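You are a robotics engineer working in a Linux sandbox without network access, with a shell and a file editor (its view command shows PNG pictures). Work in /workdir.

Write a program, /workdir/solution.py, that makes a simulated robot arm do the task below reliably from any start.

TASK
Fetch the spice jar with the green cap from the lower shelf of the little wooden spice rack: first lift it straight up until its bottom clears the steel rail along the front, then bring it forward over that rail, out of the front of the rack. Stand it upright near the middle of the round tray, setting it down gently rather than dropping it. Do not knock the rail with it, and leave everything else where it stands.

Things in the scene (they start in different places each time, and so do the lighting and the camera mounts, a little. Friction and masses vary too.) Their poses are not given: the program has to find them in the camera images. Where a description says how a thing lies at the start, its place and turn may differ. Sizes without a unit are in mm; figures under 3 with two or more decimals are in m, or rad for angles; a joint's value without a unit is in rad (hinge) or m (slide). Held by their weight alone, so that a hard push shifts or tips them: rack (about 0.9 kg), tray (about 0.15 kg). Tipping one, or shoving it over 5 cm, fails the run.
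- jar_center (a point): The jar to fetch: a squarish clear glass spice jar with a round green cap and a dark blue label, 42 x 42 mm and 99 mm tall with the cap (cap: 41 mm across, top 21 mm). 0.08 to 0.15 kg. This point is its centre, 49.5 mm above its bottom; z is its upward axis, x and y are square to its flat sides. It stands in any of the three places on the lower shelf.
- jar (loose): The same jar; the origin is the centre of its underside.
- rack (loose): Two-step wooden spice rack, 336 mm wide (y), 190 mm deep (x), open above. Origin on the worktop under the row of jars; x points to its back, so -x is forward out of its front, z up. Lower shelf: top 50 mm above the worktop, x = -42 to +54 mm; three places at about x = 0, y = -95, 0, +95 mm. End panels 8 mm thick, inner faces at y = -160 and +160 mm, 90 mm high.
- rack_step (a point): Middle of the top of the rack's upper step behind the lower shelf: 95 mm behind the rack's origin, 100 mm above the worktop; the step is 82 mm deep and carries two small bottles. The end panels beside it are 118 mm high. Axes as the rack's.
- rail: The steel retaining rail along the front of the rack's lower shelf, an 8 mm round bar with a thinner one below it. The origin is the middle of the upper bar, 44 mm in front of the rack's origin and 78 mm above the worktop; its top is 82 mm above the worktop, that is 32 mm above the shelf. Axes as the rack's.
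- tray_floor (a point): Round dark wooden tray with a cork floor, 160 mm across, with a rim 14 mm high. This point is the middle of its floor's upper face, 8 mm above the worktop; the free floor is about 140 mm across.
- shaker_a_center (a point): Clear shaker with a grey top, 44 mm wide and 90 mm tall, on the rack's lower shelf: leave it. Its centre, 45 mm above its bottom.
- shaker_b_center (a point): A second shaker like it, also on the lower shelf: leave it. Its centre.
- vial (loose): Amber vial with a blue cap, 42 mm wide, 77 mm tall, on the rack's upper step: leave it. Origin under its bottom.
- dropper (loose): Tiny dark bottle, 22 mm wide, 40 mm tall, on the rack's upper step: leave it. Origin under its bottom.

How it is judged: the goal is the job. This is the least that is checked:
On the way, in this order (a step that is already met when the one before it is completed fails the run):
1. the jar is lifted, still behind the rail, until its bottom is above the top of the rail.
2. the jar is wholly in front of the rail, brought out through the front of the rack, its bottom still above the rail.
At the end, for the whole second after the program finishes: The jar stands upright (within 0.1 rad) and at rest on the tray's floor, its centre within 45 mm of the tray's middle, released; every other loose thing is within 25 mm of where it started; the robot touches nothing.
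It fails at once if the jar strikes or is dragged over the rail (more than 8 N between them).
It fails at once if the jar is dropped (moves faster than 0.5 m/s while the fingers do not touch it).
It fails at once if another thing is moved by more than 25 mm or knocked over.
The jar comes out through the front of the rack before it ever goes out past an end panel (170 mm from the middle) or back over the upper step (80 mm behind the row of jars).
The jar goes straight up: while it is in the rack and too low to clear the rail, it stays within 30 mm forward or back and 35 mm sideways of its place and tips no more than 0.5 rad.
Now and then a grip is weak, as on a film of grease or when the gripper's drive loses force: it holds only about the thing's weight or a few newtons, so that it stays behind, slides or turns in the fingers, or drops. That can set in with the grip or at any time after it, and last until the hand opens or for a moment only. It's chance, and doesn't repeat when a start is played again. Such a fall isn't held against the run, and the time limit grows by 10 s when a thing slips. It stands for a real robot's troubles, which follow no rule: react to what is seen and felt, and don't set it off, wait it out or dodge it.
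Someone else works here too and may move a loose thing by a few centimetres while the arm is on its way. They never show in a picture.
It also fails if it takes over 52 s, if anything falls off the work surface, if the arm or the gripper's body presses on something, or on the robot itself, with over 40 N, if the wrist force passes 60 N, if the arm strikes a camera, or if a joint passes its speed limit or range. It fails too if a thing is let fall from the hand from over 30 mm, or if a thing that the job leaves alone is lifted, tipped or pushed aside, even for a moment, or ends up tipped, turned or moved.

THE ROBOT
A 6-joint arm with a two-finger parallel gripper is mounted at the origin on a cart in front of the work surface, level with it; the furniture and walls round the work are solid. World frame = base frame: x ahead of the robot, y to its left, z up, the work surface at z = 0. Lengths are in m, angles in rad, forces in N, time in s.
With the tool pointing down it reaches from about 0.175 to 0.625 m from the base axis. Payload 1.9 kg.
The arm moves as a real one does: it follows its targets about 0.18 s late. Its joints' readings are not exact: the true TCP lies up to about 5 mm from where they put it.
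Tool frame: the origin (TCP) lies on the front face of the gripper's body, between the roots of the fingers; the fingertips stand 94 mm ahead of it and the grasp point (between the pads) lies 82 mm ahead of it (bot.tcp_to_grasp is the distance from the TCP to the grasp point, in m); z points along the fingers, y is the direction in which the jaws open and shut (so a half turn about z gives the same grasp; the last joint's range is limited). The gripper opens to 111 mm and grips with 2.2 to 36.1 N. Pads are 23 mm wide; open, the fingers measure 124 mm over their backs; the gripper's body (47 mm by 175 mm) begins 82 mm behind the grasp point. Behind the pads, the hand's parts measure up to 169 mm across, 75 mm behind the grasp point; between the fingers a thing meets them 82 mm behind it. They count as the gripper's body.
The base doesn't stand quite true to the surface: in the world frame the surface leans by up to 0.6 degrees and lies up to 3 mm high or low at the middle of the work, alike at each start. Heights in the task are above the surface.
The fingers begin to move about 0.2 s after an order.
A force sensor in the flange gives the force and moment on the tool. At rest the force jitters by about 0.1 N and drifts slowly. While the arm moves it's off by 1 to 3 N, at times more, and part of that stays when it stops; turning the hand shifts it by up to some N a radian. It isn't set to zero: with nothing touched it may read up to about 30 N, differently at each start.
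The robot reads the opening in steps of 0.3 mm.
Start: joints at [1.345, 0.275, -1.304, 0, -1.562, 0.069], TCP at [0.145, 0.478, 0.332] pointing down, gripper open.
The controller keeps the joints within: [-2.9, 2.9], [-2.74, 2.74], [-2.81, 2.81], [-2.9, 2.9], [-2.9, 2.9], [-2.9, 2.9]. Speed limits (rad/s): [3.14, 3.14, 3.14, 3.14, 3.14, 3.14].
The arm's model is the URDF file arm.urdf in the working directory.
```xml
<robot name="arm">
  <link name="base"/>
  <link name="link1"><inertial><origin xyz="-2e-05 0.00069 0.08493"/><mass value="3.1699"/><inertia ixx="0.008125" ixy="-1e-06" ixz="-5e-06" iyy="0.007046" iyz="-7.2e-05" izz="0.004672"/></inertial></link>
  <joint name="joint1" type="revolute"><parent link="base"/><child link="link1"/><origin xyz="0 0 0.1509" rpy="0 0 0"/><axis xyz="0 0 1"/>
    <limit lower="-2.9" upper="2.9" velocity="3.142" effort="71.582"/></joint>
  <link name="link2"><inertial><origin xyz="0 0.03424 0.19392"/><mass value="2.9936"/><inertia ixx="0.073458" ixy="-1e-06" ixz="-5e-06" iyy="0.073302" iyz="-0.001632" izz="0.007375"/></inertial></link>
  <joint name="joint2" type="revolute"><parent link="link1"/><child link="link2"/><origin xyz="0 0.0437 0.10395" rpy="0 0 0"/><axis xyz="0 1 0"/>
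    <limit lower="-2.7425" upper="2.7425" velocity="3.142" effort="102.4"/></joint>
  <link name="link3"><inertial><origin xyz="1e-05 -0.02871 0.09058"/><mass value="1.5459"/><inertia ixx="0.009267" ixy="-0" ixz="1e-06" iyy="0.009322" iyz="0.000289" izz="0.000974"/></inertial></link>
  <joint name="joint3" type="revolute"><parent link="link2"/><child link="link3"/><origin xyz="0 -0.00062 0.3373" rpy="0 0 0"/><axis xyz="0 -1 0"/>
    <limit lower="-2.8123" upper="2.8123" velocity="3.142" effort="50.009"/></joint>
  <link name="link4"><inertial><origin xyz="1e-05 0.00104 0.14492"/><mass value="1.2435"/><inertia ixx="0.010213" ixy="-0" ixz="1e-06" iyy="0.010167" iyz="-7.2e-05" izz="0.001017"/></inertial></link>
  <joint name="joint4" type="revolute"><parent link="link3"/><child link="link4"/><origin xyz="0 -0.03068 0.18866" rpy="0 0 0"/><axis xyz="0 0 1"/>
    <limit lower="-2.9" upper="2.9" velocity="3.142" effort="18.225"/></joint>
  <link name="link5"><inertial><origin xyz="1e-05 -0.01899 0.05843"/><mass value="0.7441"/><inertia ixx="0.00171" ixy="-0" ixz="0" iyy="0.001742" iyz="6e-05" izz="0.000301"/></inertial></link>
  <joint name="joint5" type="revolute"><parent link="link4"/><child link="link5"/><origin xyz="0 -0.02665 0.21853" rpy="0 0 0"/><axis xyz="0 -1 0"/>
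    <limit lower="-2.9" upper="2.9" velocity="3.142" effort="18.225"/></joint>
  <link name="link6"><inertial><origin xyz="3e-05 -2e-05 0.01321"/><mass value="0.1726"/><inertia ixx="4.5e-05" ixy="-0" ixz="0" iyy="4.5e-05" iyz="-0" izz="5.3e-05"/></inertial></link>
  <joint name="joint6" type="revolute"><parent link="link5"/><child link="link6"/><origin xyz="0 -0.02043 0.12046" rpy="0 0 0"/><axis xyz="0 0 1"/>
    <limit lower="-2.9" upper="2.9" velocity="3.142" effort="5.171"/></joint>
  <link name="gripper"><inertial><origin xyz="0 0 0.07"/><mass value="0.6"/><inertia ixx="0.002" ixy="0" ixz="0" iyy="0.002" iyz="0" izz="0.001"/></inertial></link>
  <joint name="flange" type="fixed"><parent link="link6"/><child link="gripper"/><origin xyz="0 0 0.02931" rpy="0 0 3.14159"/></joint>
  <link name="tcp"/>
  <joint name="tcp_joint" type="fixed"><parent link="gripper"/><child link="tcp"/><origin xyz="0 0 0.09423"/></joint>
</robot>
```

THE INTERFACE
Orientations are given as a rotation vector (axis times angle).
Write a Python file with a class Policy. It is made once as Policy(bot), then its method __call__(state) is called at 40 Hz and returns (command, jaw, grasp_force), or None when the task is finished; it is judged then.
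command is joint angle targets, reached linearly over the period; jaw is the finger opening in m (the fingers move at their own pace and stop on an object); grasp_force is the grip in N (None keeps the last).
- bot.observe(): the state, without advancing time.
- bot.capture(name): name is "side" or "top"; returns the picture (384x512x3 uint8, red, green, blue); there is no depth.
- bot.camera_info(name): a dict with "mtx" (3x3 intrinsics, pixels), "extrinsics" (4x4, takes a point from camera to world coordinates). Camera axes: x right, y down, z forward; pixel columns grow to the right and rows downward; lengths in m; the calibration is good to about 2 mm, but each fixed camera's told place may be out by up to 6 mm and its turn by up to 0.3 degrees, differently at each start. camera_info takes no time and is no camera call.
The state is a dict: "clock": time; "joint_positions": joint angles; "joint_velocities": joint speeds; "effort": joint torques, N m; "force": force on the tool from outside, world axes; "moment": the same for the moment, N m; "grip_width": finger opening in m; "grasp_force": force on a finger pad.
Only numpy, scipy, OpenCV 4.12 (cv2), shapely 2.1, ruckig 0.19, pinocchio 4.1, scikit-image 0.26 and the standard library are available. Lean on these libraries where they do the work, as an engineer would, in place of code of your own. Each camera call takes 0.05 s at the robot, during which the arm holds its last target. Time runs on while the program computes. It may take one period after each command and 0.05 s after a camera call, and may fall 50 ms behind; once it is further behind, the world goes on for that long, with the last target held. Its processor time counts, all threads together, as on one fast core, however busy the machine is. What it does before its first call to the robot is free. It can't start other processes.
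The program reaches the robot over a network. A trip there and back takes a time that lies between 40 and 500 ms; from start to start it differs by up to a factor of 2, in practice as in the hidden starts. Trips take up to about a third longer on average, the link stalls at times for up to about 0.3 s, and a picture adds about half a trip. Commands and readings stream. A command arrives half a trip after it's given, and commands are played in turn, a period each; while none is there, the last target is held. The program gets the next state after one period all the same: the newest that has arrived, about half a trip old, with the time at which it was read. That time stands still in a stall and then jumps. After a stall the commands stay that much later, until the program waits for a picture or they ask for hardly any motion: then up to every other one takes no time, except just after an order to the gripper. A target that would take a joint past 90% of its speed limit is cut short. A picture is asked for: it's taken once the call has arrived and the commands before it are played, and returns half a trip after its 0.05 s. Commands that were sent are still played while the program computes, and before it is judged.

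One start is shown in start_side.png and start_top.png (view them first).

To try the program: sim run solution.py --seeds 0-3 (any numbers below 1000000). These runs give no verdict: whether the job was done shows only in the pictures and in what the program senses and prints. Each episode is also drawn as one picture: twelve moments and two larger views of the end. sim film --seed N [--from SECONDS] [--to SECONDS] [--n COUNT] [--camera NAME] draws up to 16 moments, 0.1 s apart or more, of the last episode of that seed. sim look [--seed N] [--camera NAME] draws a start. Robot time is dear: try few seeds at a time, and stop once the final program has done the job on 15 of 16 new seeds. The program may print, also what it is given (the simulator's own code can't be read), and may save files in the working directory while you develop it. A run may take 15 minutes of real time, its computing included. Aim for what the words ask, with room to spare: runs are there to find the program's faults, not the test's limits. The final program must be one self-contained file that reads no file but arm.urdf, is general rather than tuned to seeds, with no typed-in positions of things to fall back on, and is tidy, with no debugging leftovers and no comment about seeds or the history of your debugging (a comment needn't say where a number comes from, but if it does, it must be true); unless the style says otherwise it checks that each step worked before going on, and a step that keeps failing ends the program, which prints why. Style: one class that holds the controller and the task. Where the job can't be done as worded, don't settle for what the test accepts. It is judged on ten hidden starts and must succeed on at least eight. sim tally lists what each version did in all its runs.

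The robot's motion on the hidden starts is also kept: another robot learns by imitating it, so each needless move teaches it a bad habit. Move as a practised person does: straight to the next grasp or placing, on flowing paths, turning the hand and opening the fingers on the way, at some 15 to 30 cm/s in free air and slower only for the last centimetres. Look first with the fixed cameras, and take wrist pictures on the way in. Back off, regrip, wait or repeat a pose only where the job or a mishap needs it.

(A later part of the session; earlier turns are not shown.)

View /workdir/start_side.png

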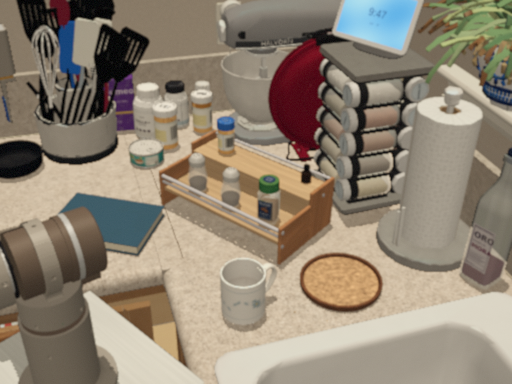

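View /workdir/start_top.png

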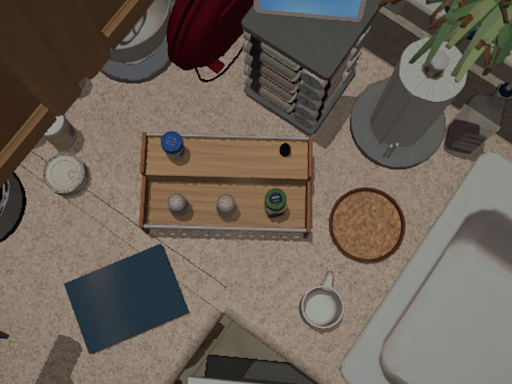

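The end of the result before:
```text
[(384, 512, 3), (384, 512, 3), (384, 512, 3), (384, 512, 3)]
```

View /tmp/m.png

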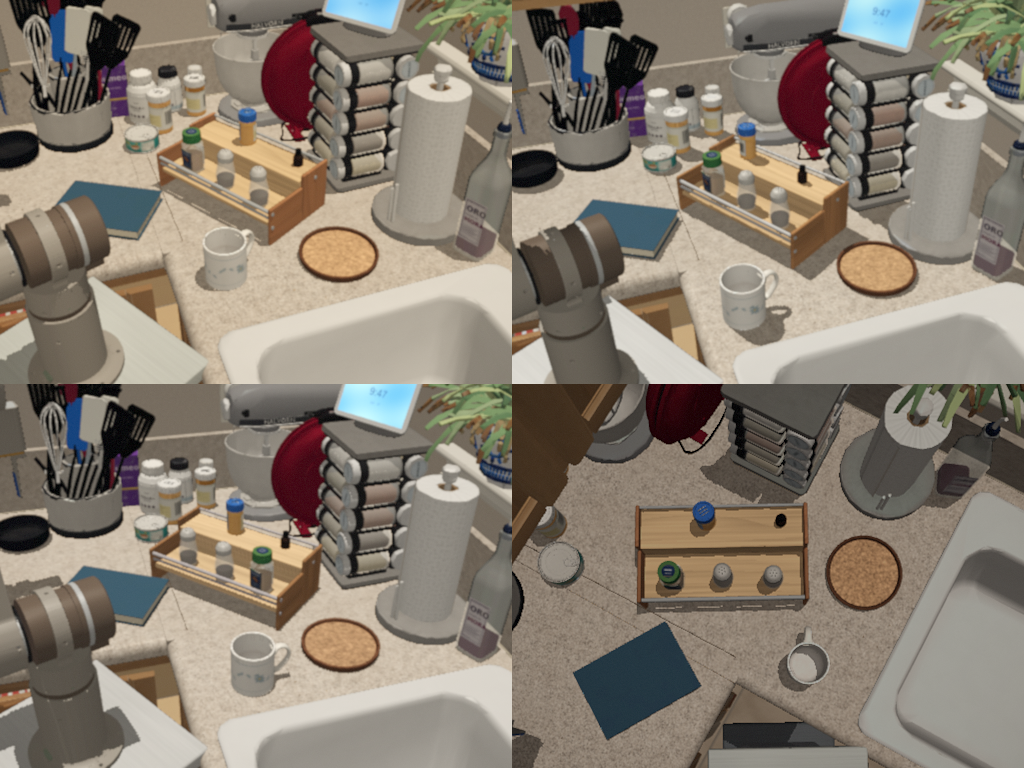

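```bash
cd /workdir; cat > zoom.py <<'E'
import cv2,numpy as np,pickle,glob
fs=sorted(glob.glob('data/*.pkl'))
T=[];S=[]
for f in fs[:4]:
    d=pickle.load(open(f,'rb'))
    T.append(cv2.resize(d['top'][100:340,110:420,::-1],None,fx=3,fy=3,interpolation=cv2.INTER_CUBIC))
    S.append(cv2.resize(d['side'][95:335,130:440,::-1],None,fx=3,fy=3,interpolation=cv2.INTER_CUBIC))
    print(np.std(d['top'].astype(float)-d['top2']))
cv2.imwrite('/tmp/t.png',np.vstack([np.hstack(T[:2]),np.hstack(T[2:])]))
cv2.imwrite('/tmp/s.png',np.vstack([np.hstack(S[:2]),np.hstack(S[2:])]))
E
python3 zoom.py
```

View /tmp/t.png

View /tmp/s.png

```text
1.325832997029708
1.38360838261835
1.3552420809620491
1.325492545269062
```

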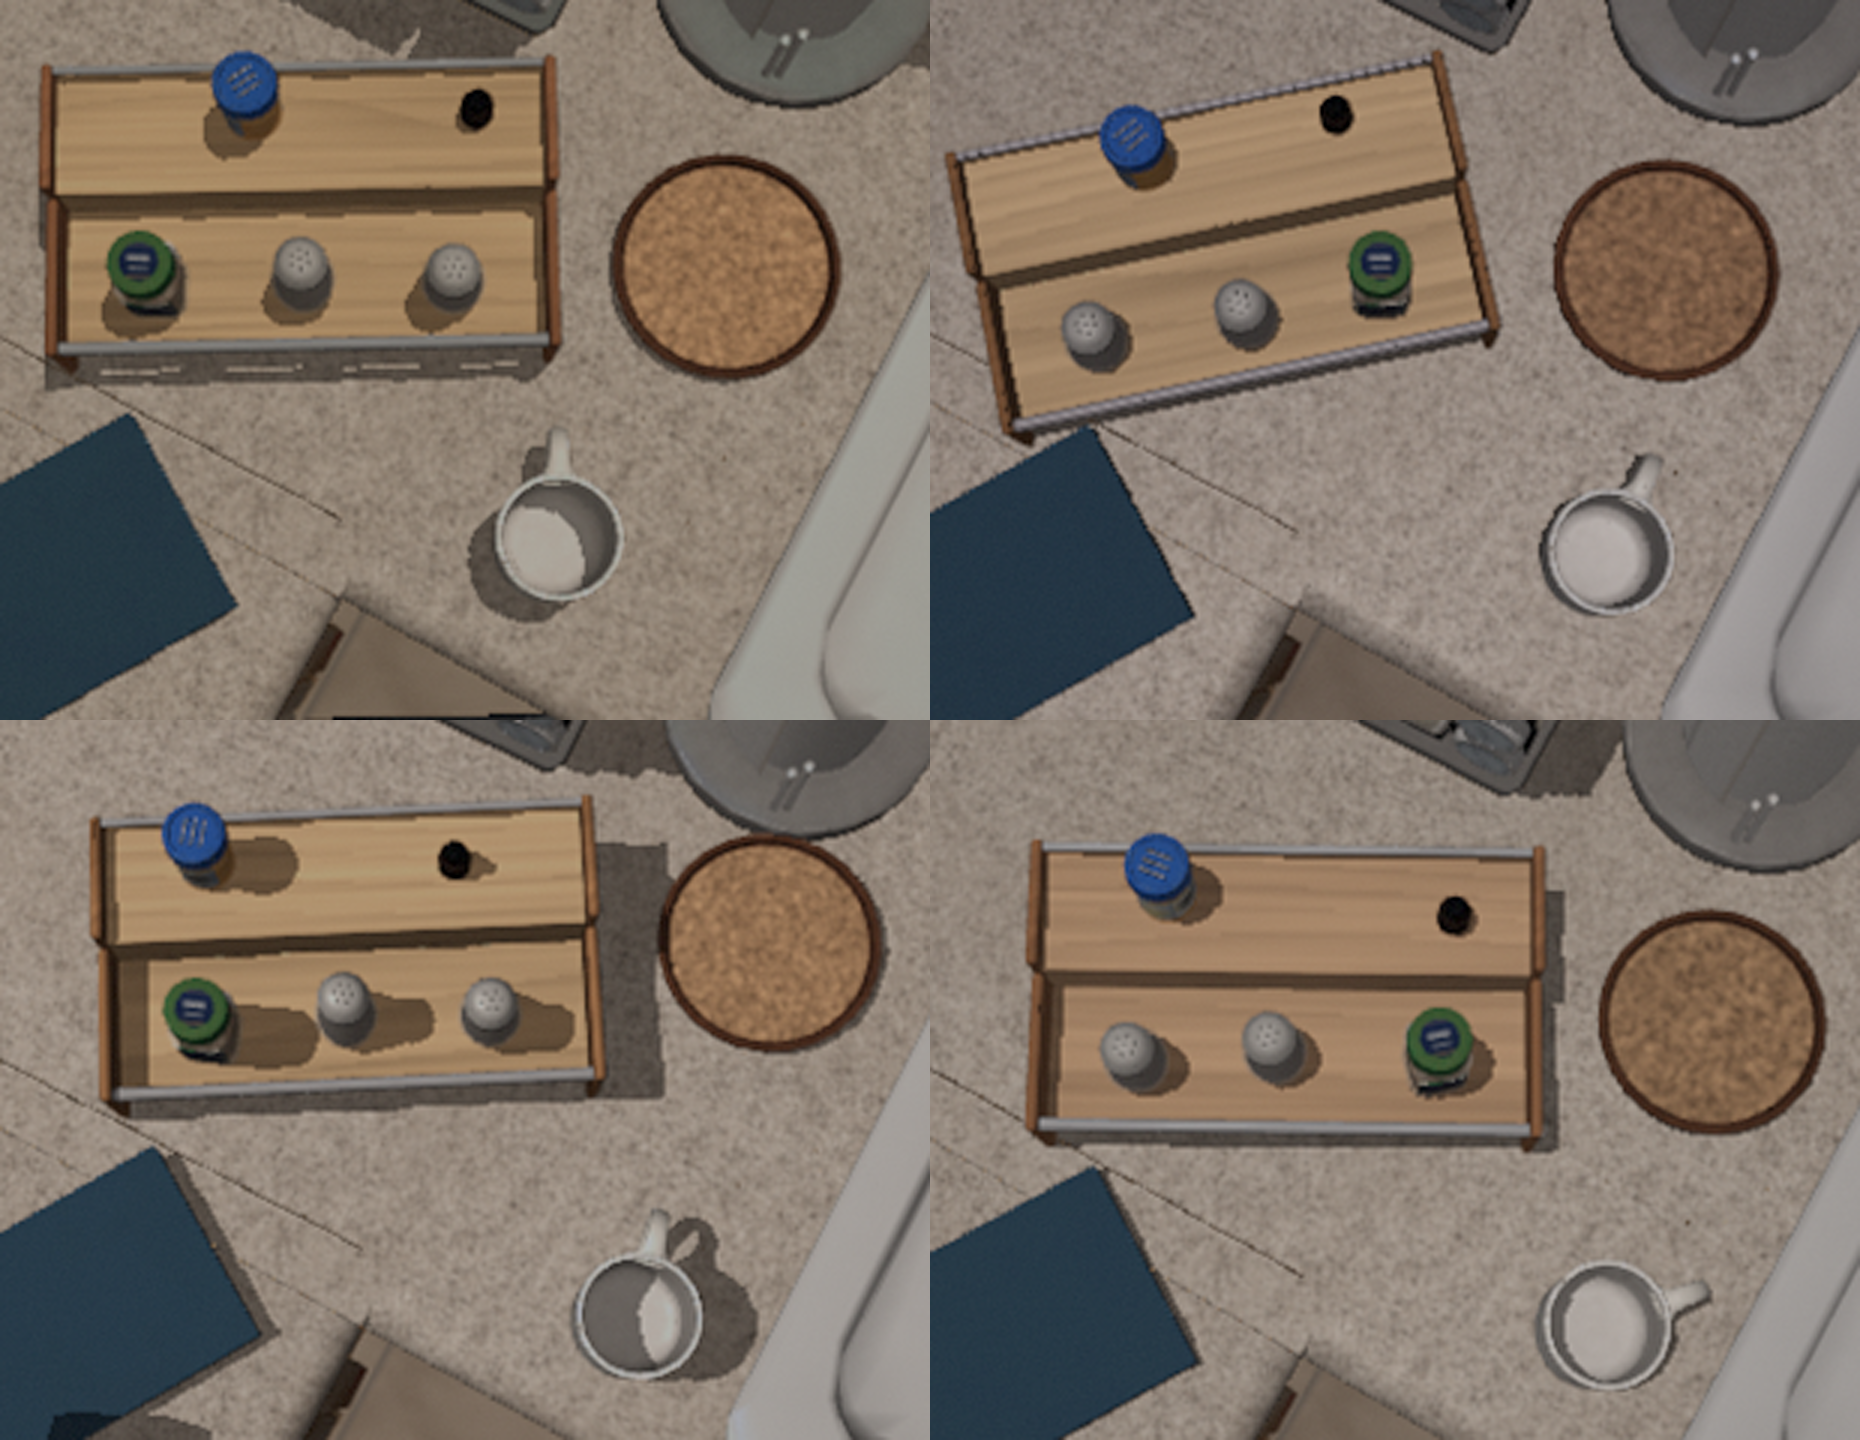

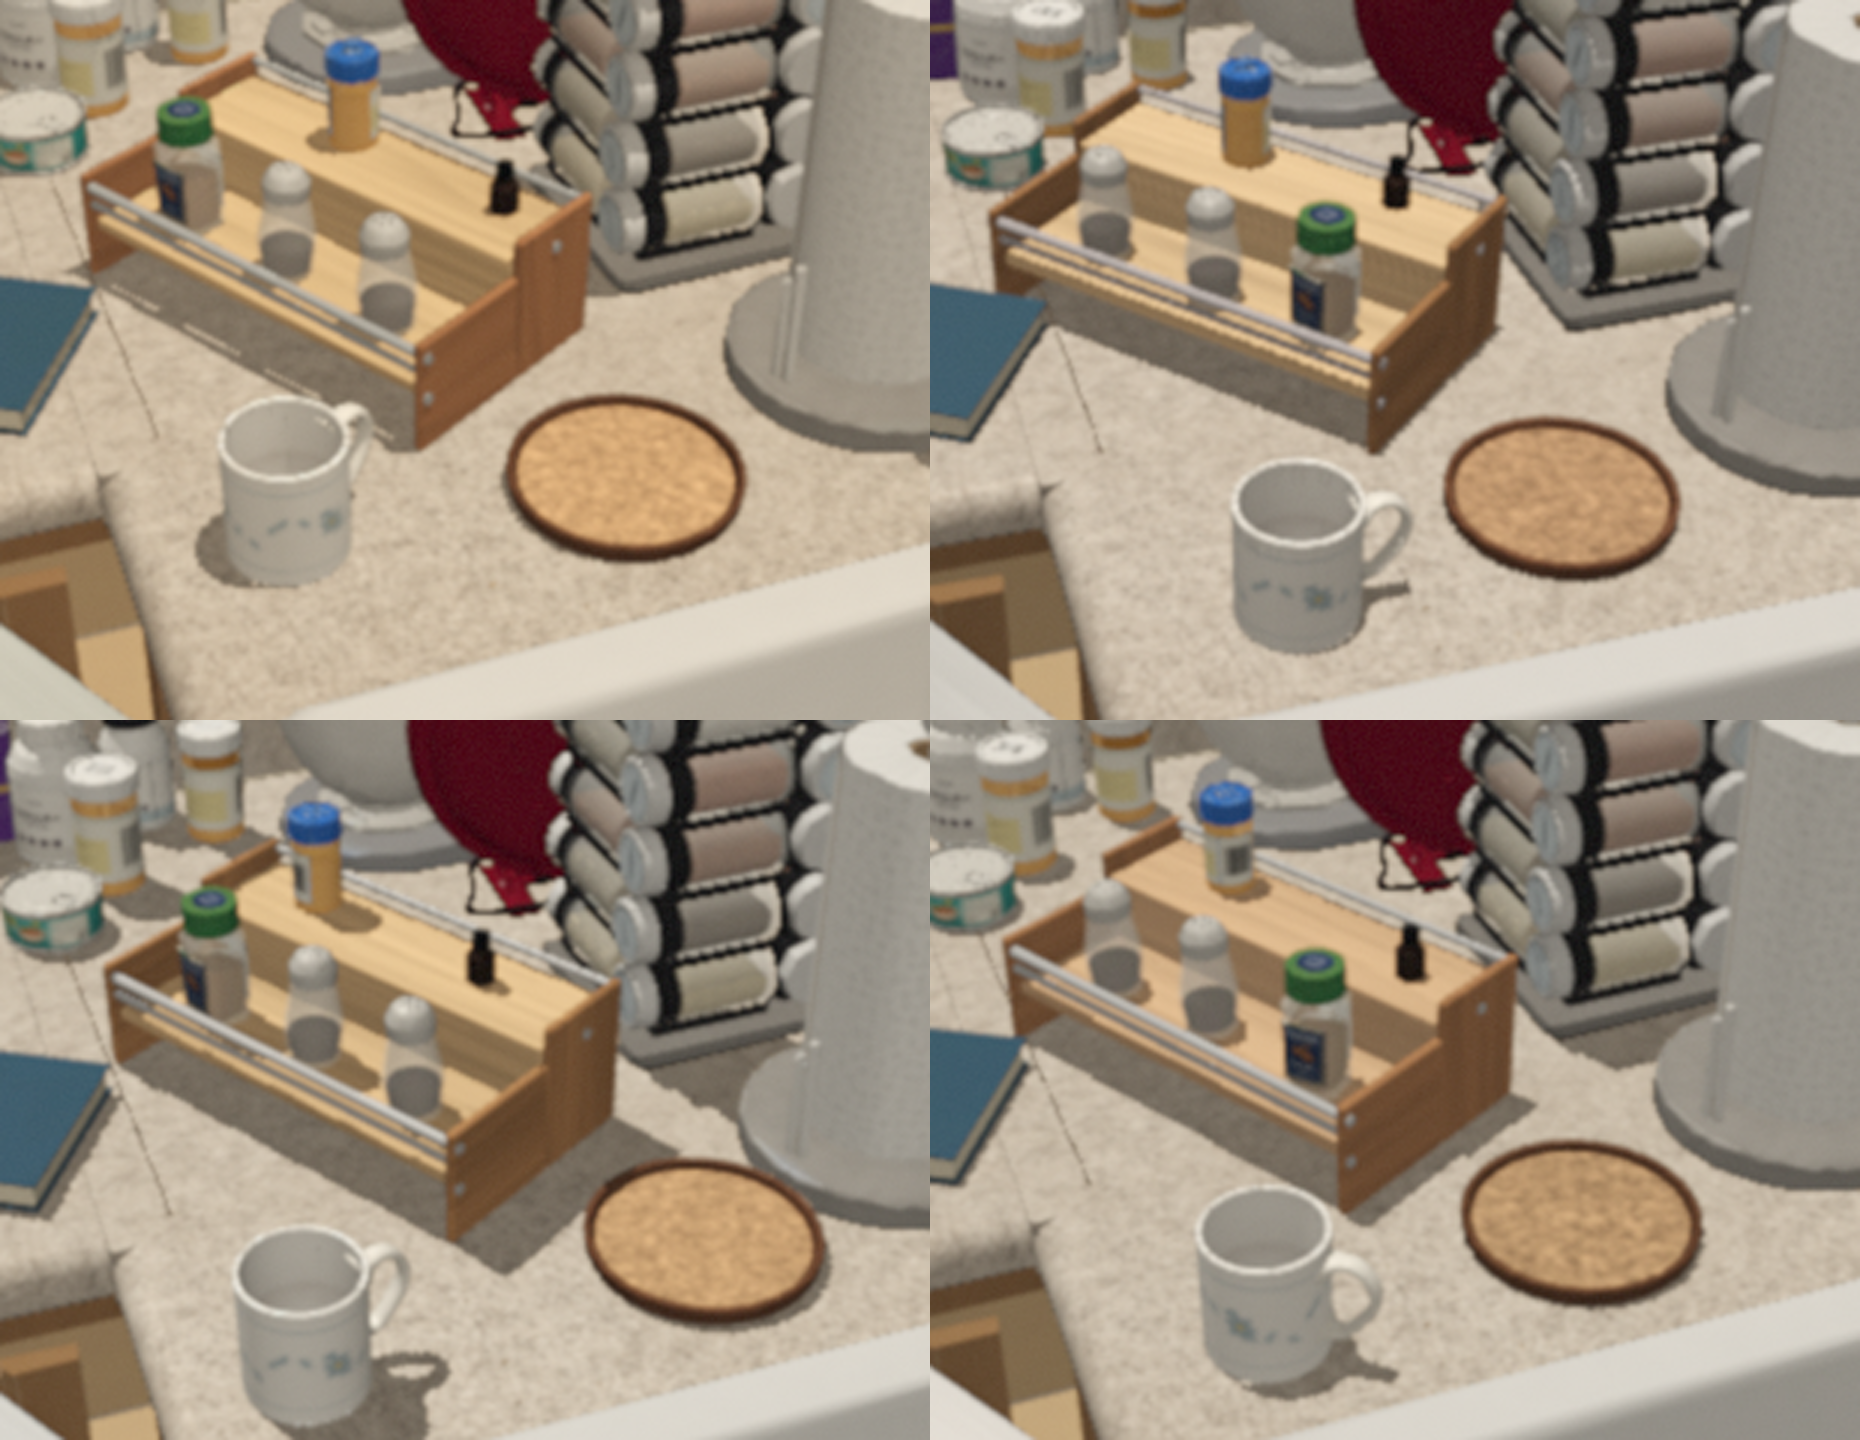

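```bash
cd /workdir; cat > geo.py <<'E'
import cv2,numpy as np,pickle,glob
np.set_printoptions(precision=4,suppress=True)
def ray(info,uv):
    T=info['extrinsics']; d=T[:3,:3]@np.linalg.solve(info['mtx'],[uv[0],uv[1],1.]); return T[:3,3],d/np.linalg.norm(d)
def onz(info,uv,z):
    o,d=ray(info,uv); return o+d*(z-o[2])/d[2]
def tri(d,a,b):
    A=np.zeros((3,3));B=np.zeros(3)
    rs=[ray(d['top_info'],a),ray(d['side_info'],b)]
    for o,v in rs:
        P=np.eye(3)-np.outer(v,v);A+=P;B+=P@o
    p=np.linalg.solve(A,B); o,v=rs[0]
    return p,np.linalg.norm(np.cross(p-o,v))
def proj(info,P):
    T=info['extrinsics'];c=(np.atleast_2d(P)-T[:3,3])@T[:3,:3]; u=c@info['mtx'].T; return u[:,:2]/u[:,2:]
E
python3 - <<'E'
from geo import *
d=pickle.load(open('data/c3_63535165.pkl','rb'))
for n in ('top','side'):
    im=cv2.resize(d[n][:,:,::-1],None,fx=3,fy=3,interpolation=cv2.INTER_CUBIC)
    for x in np.arange(0,1.01,.1):
        for y in np.arange(-.6,.71,.1):
            u=proj(d[n+'_info'],[x,y,0])[0]*3+1
            cv2.circle(im,tuple(int(k) for k in u),3,(0,255,255),-1)
            cv2.putText(im,'%.1f,%.1f'%(x,y),tuple(int(k) for k in u+4),0,.4,(0,255,255),1)
    cv2.imwrite('/tmp/%s.png'%n,im)
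E
```

View /tmp/top.png

View /tmp/side.png

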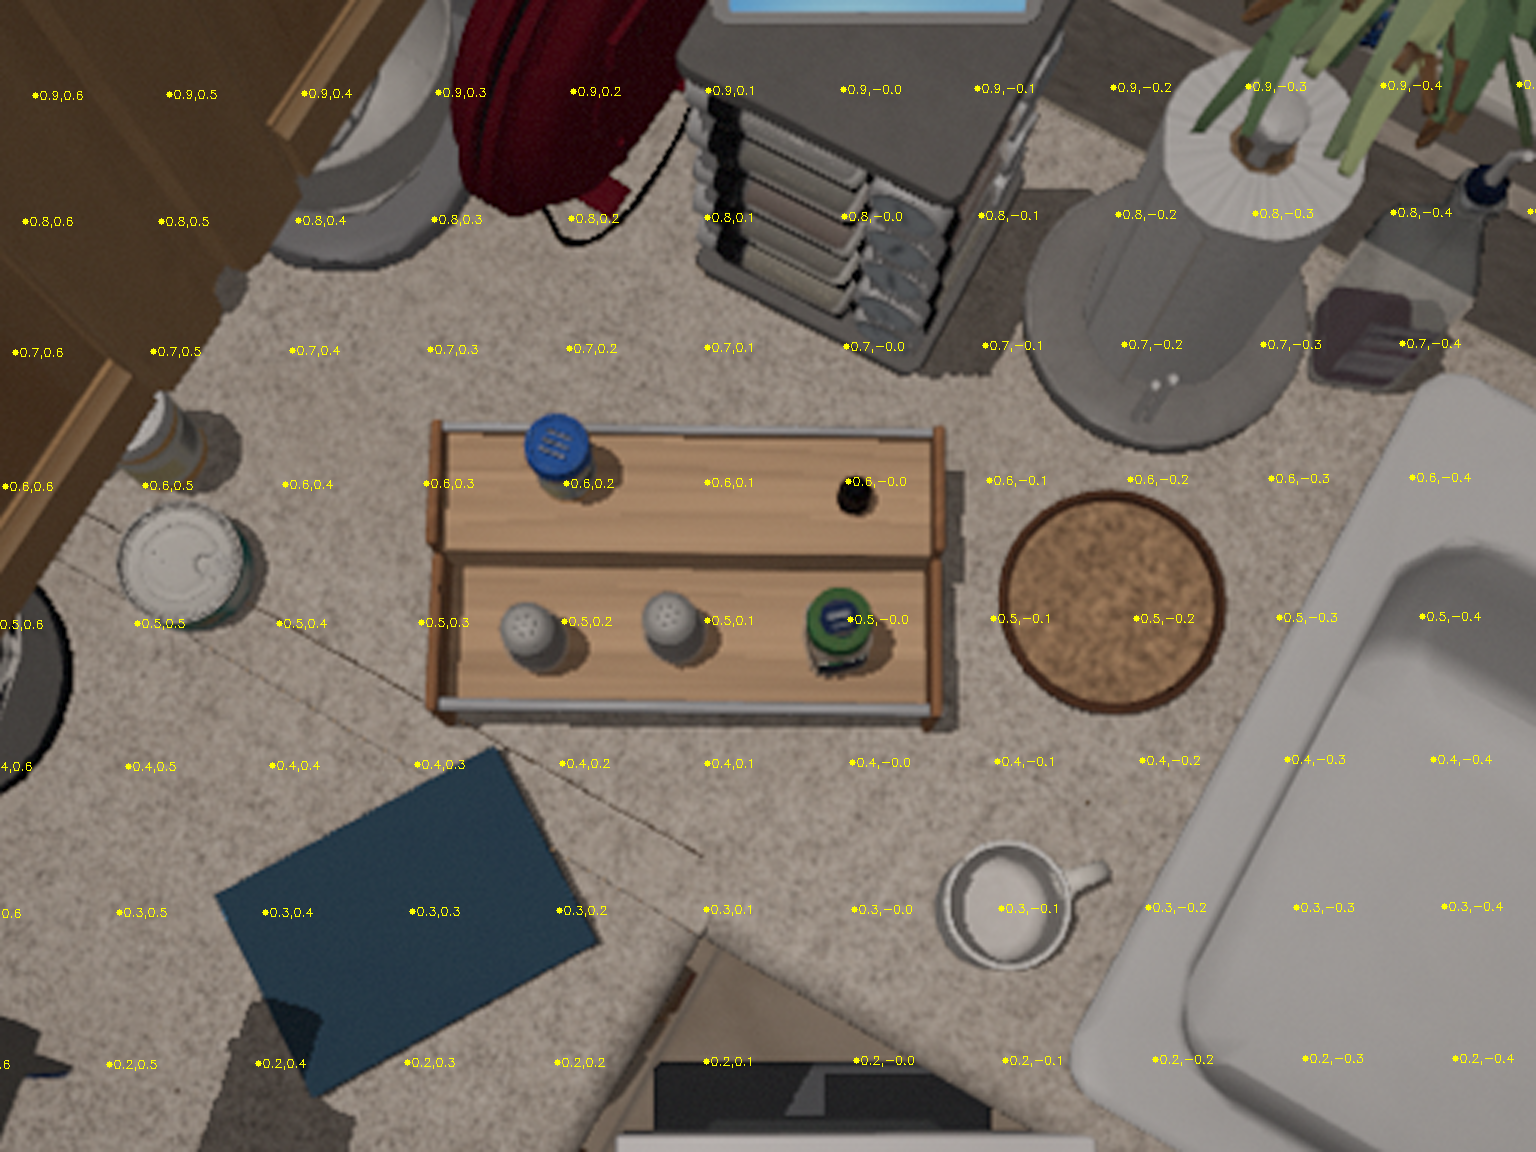

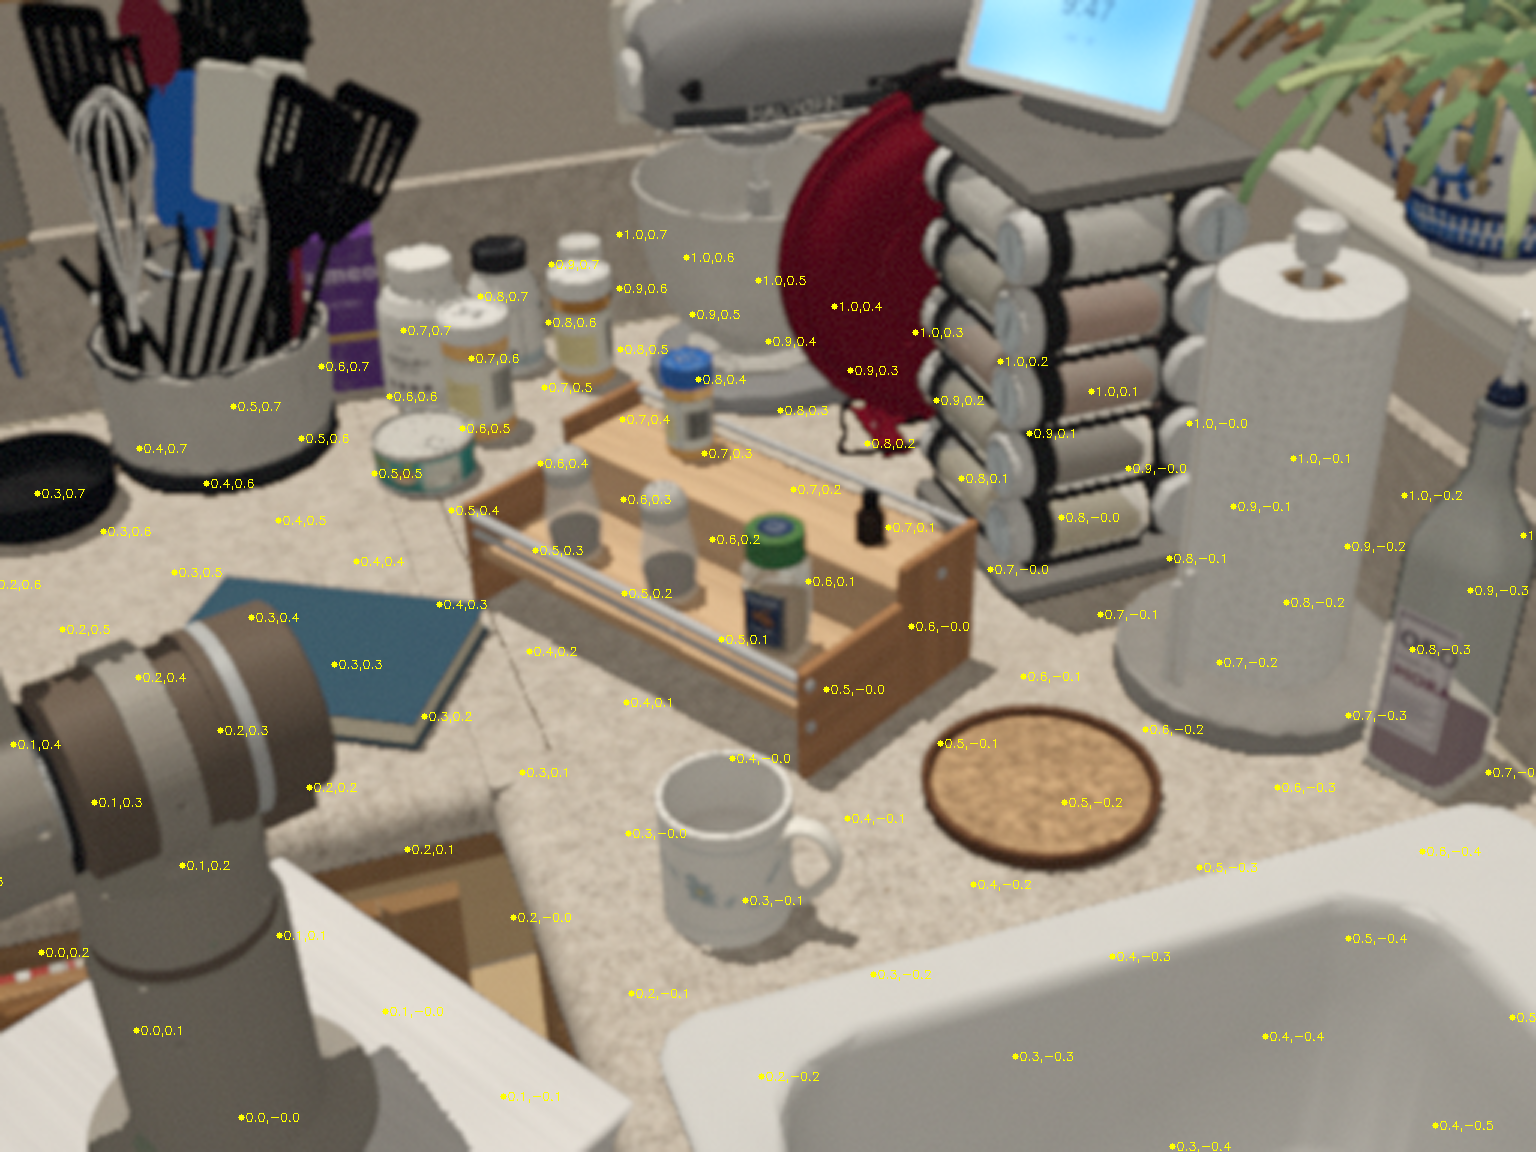

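```bash
cd /workdir; mkdir -p looks; for s in $(seq 10 29); do for c in top side; do f=$(sim look --seed $s --camera $c | awk '{print $2}'); mv $f looks/${c}_$s.png; done; done
python3 - <<'E'
import cv2,numpy as np
T=[cv2.resize(cv2.imread('/workdir/looks/top_%d.png'%s)[100:350,110:430],None,fx=1.4,fy=1.4,interpolation=cv2.INTER_CUBIC) for s in range(10,30)]
cv2.imwrite('/tmp/t.png',np.vstack([np.hstack(T[i:i+4]) for i in range(0,20,4)]))
T=[cv2.resize(cv2.imread('/workdir/looks/side_%d.png'%s)[90:340,120:440],None,fx=1.4,fy=1.4,interpolation=cv2.INTER_CUBIC) for s in range(10,30)]
cv2.imwrite('/tmp/s.png',np.vstack([np.hstack(T[i:i+4]) for i in range(0,20,4)]))
E
```

View /tmp/t.png

View /tmp/s.png

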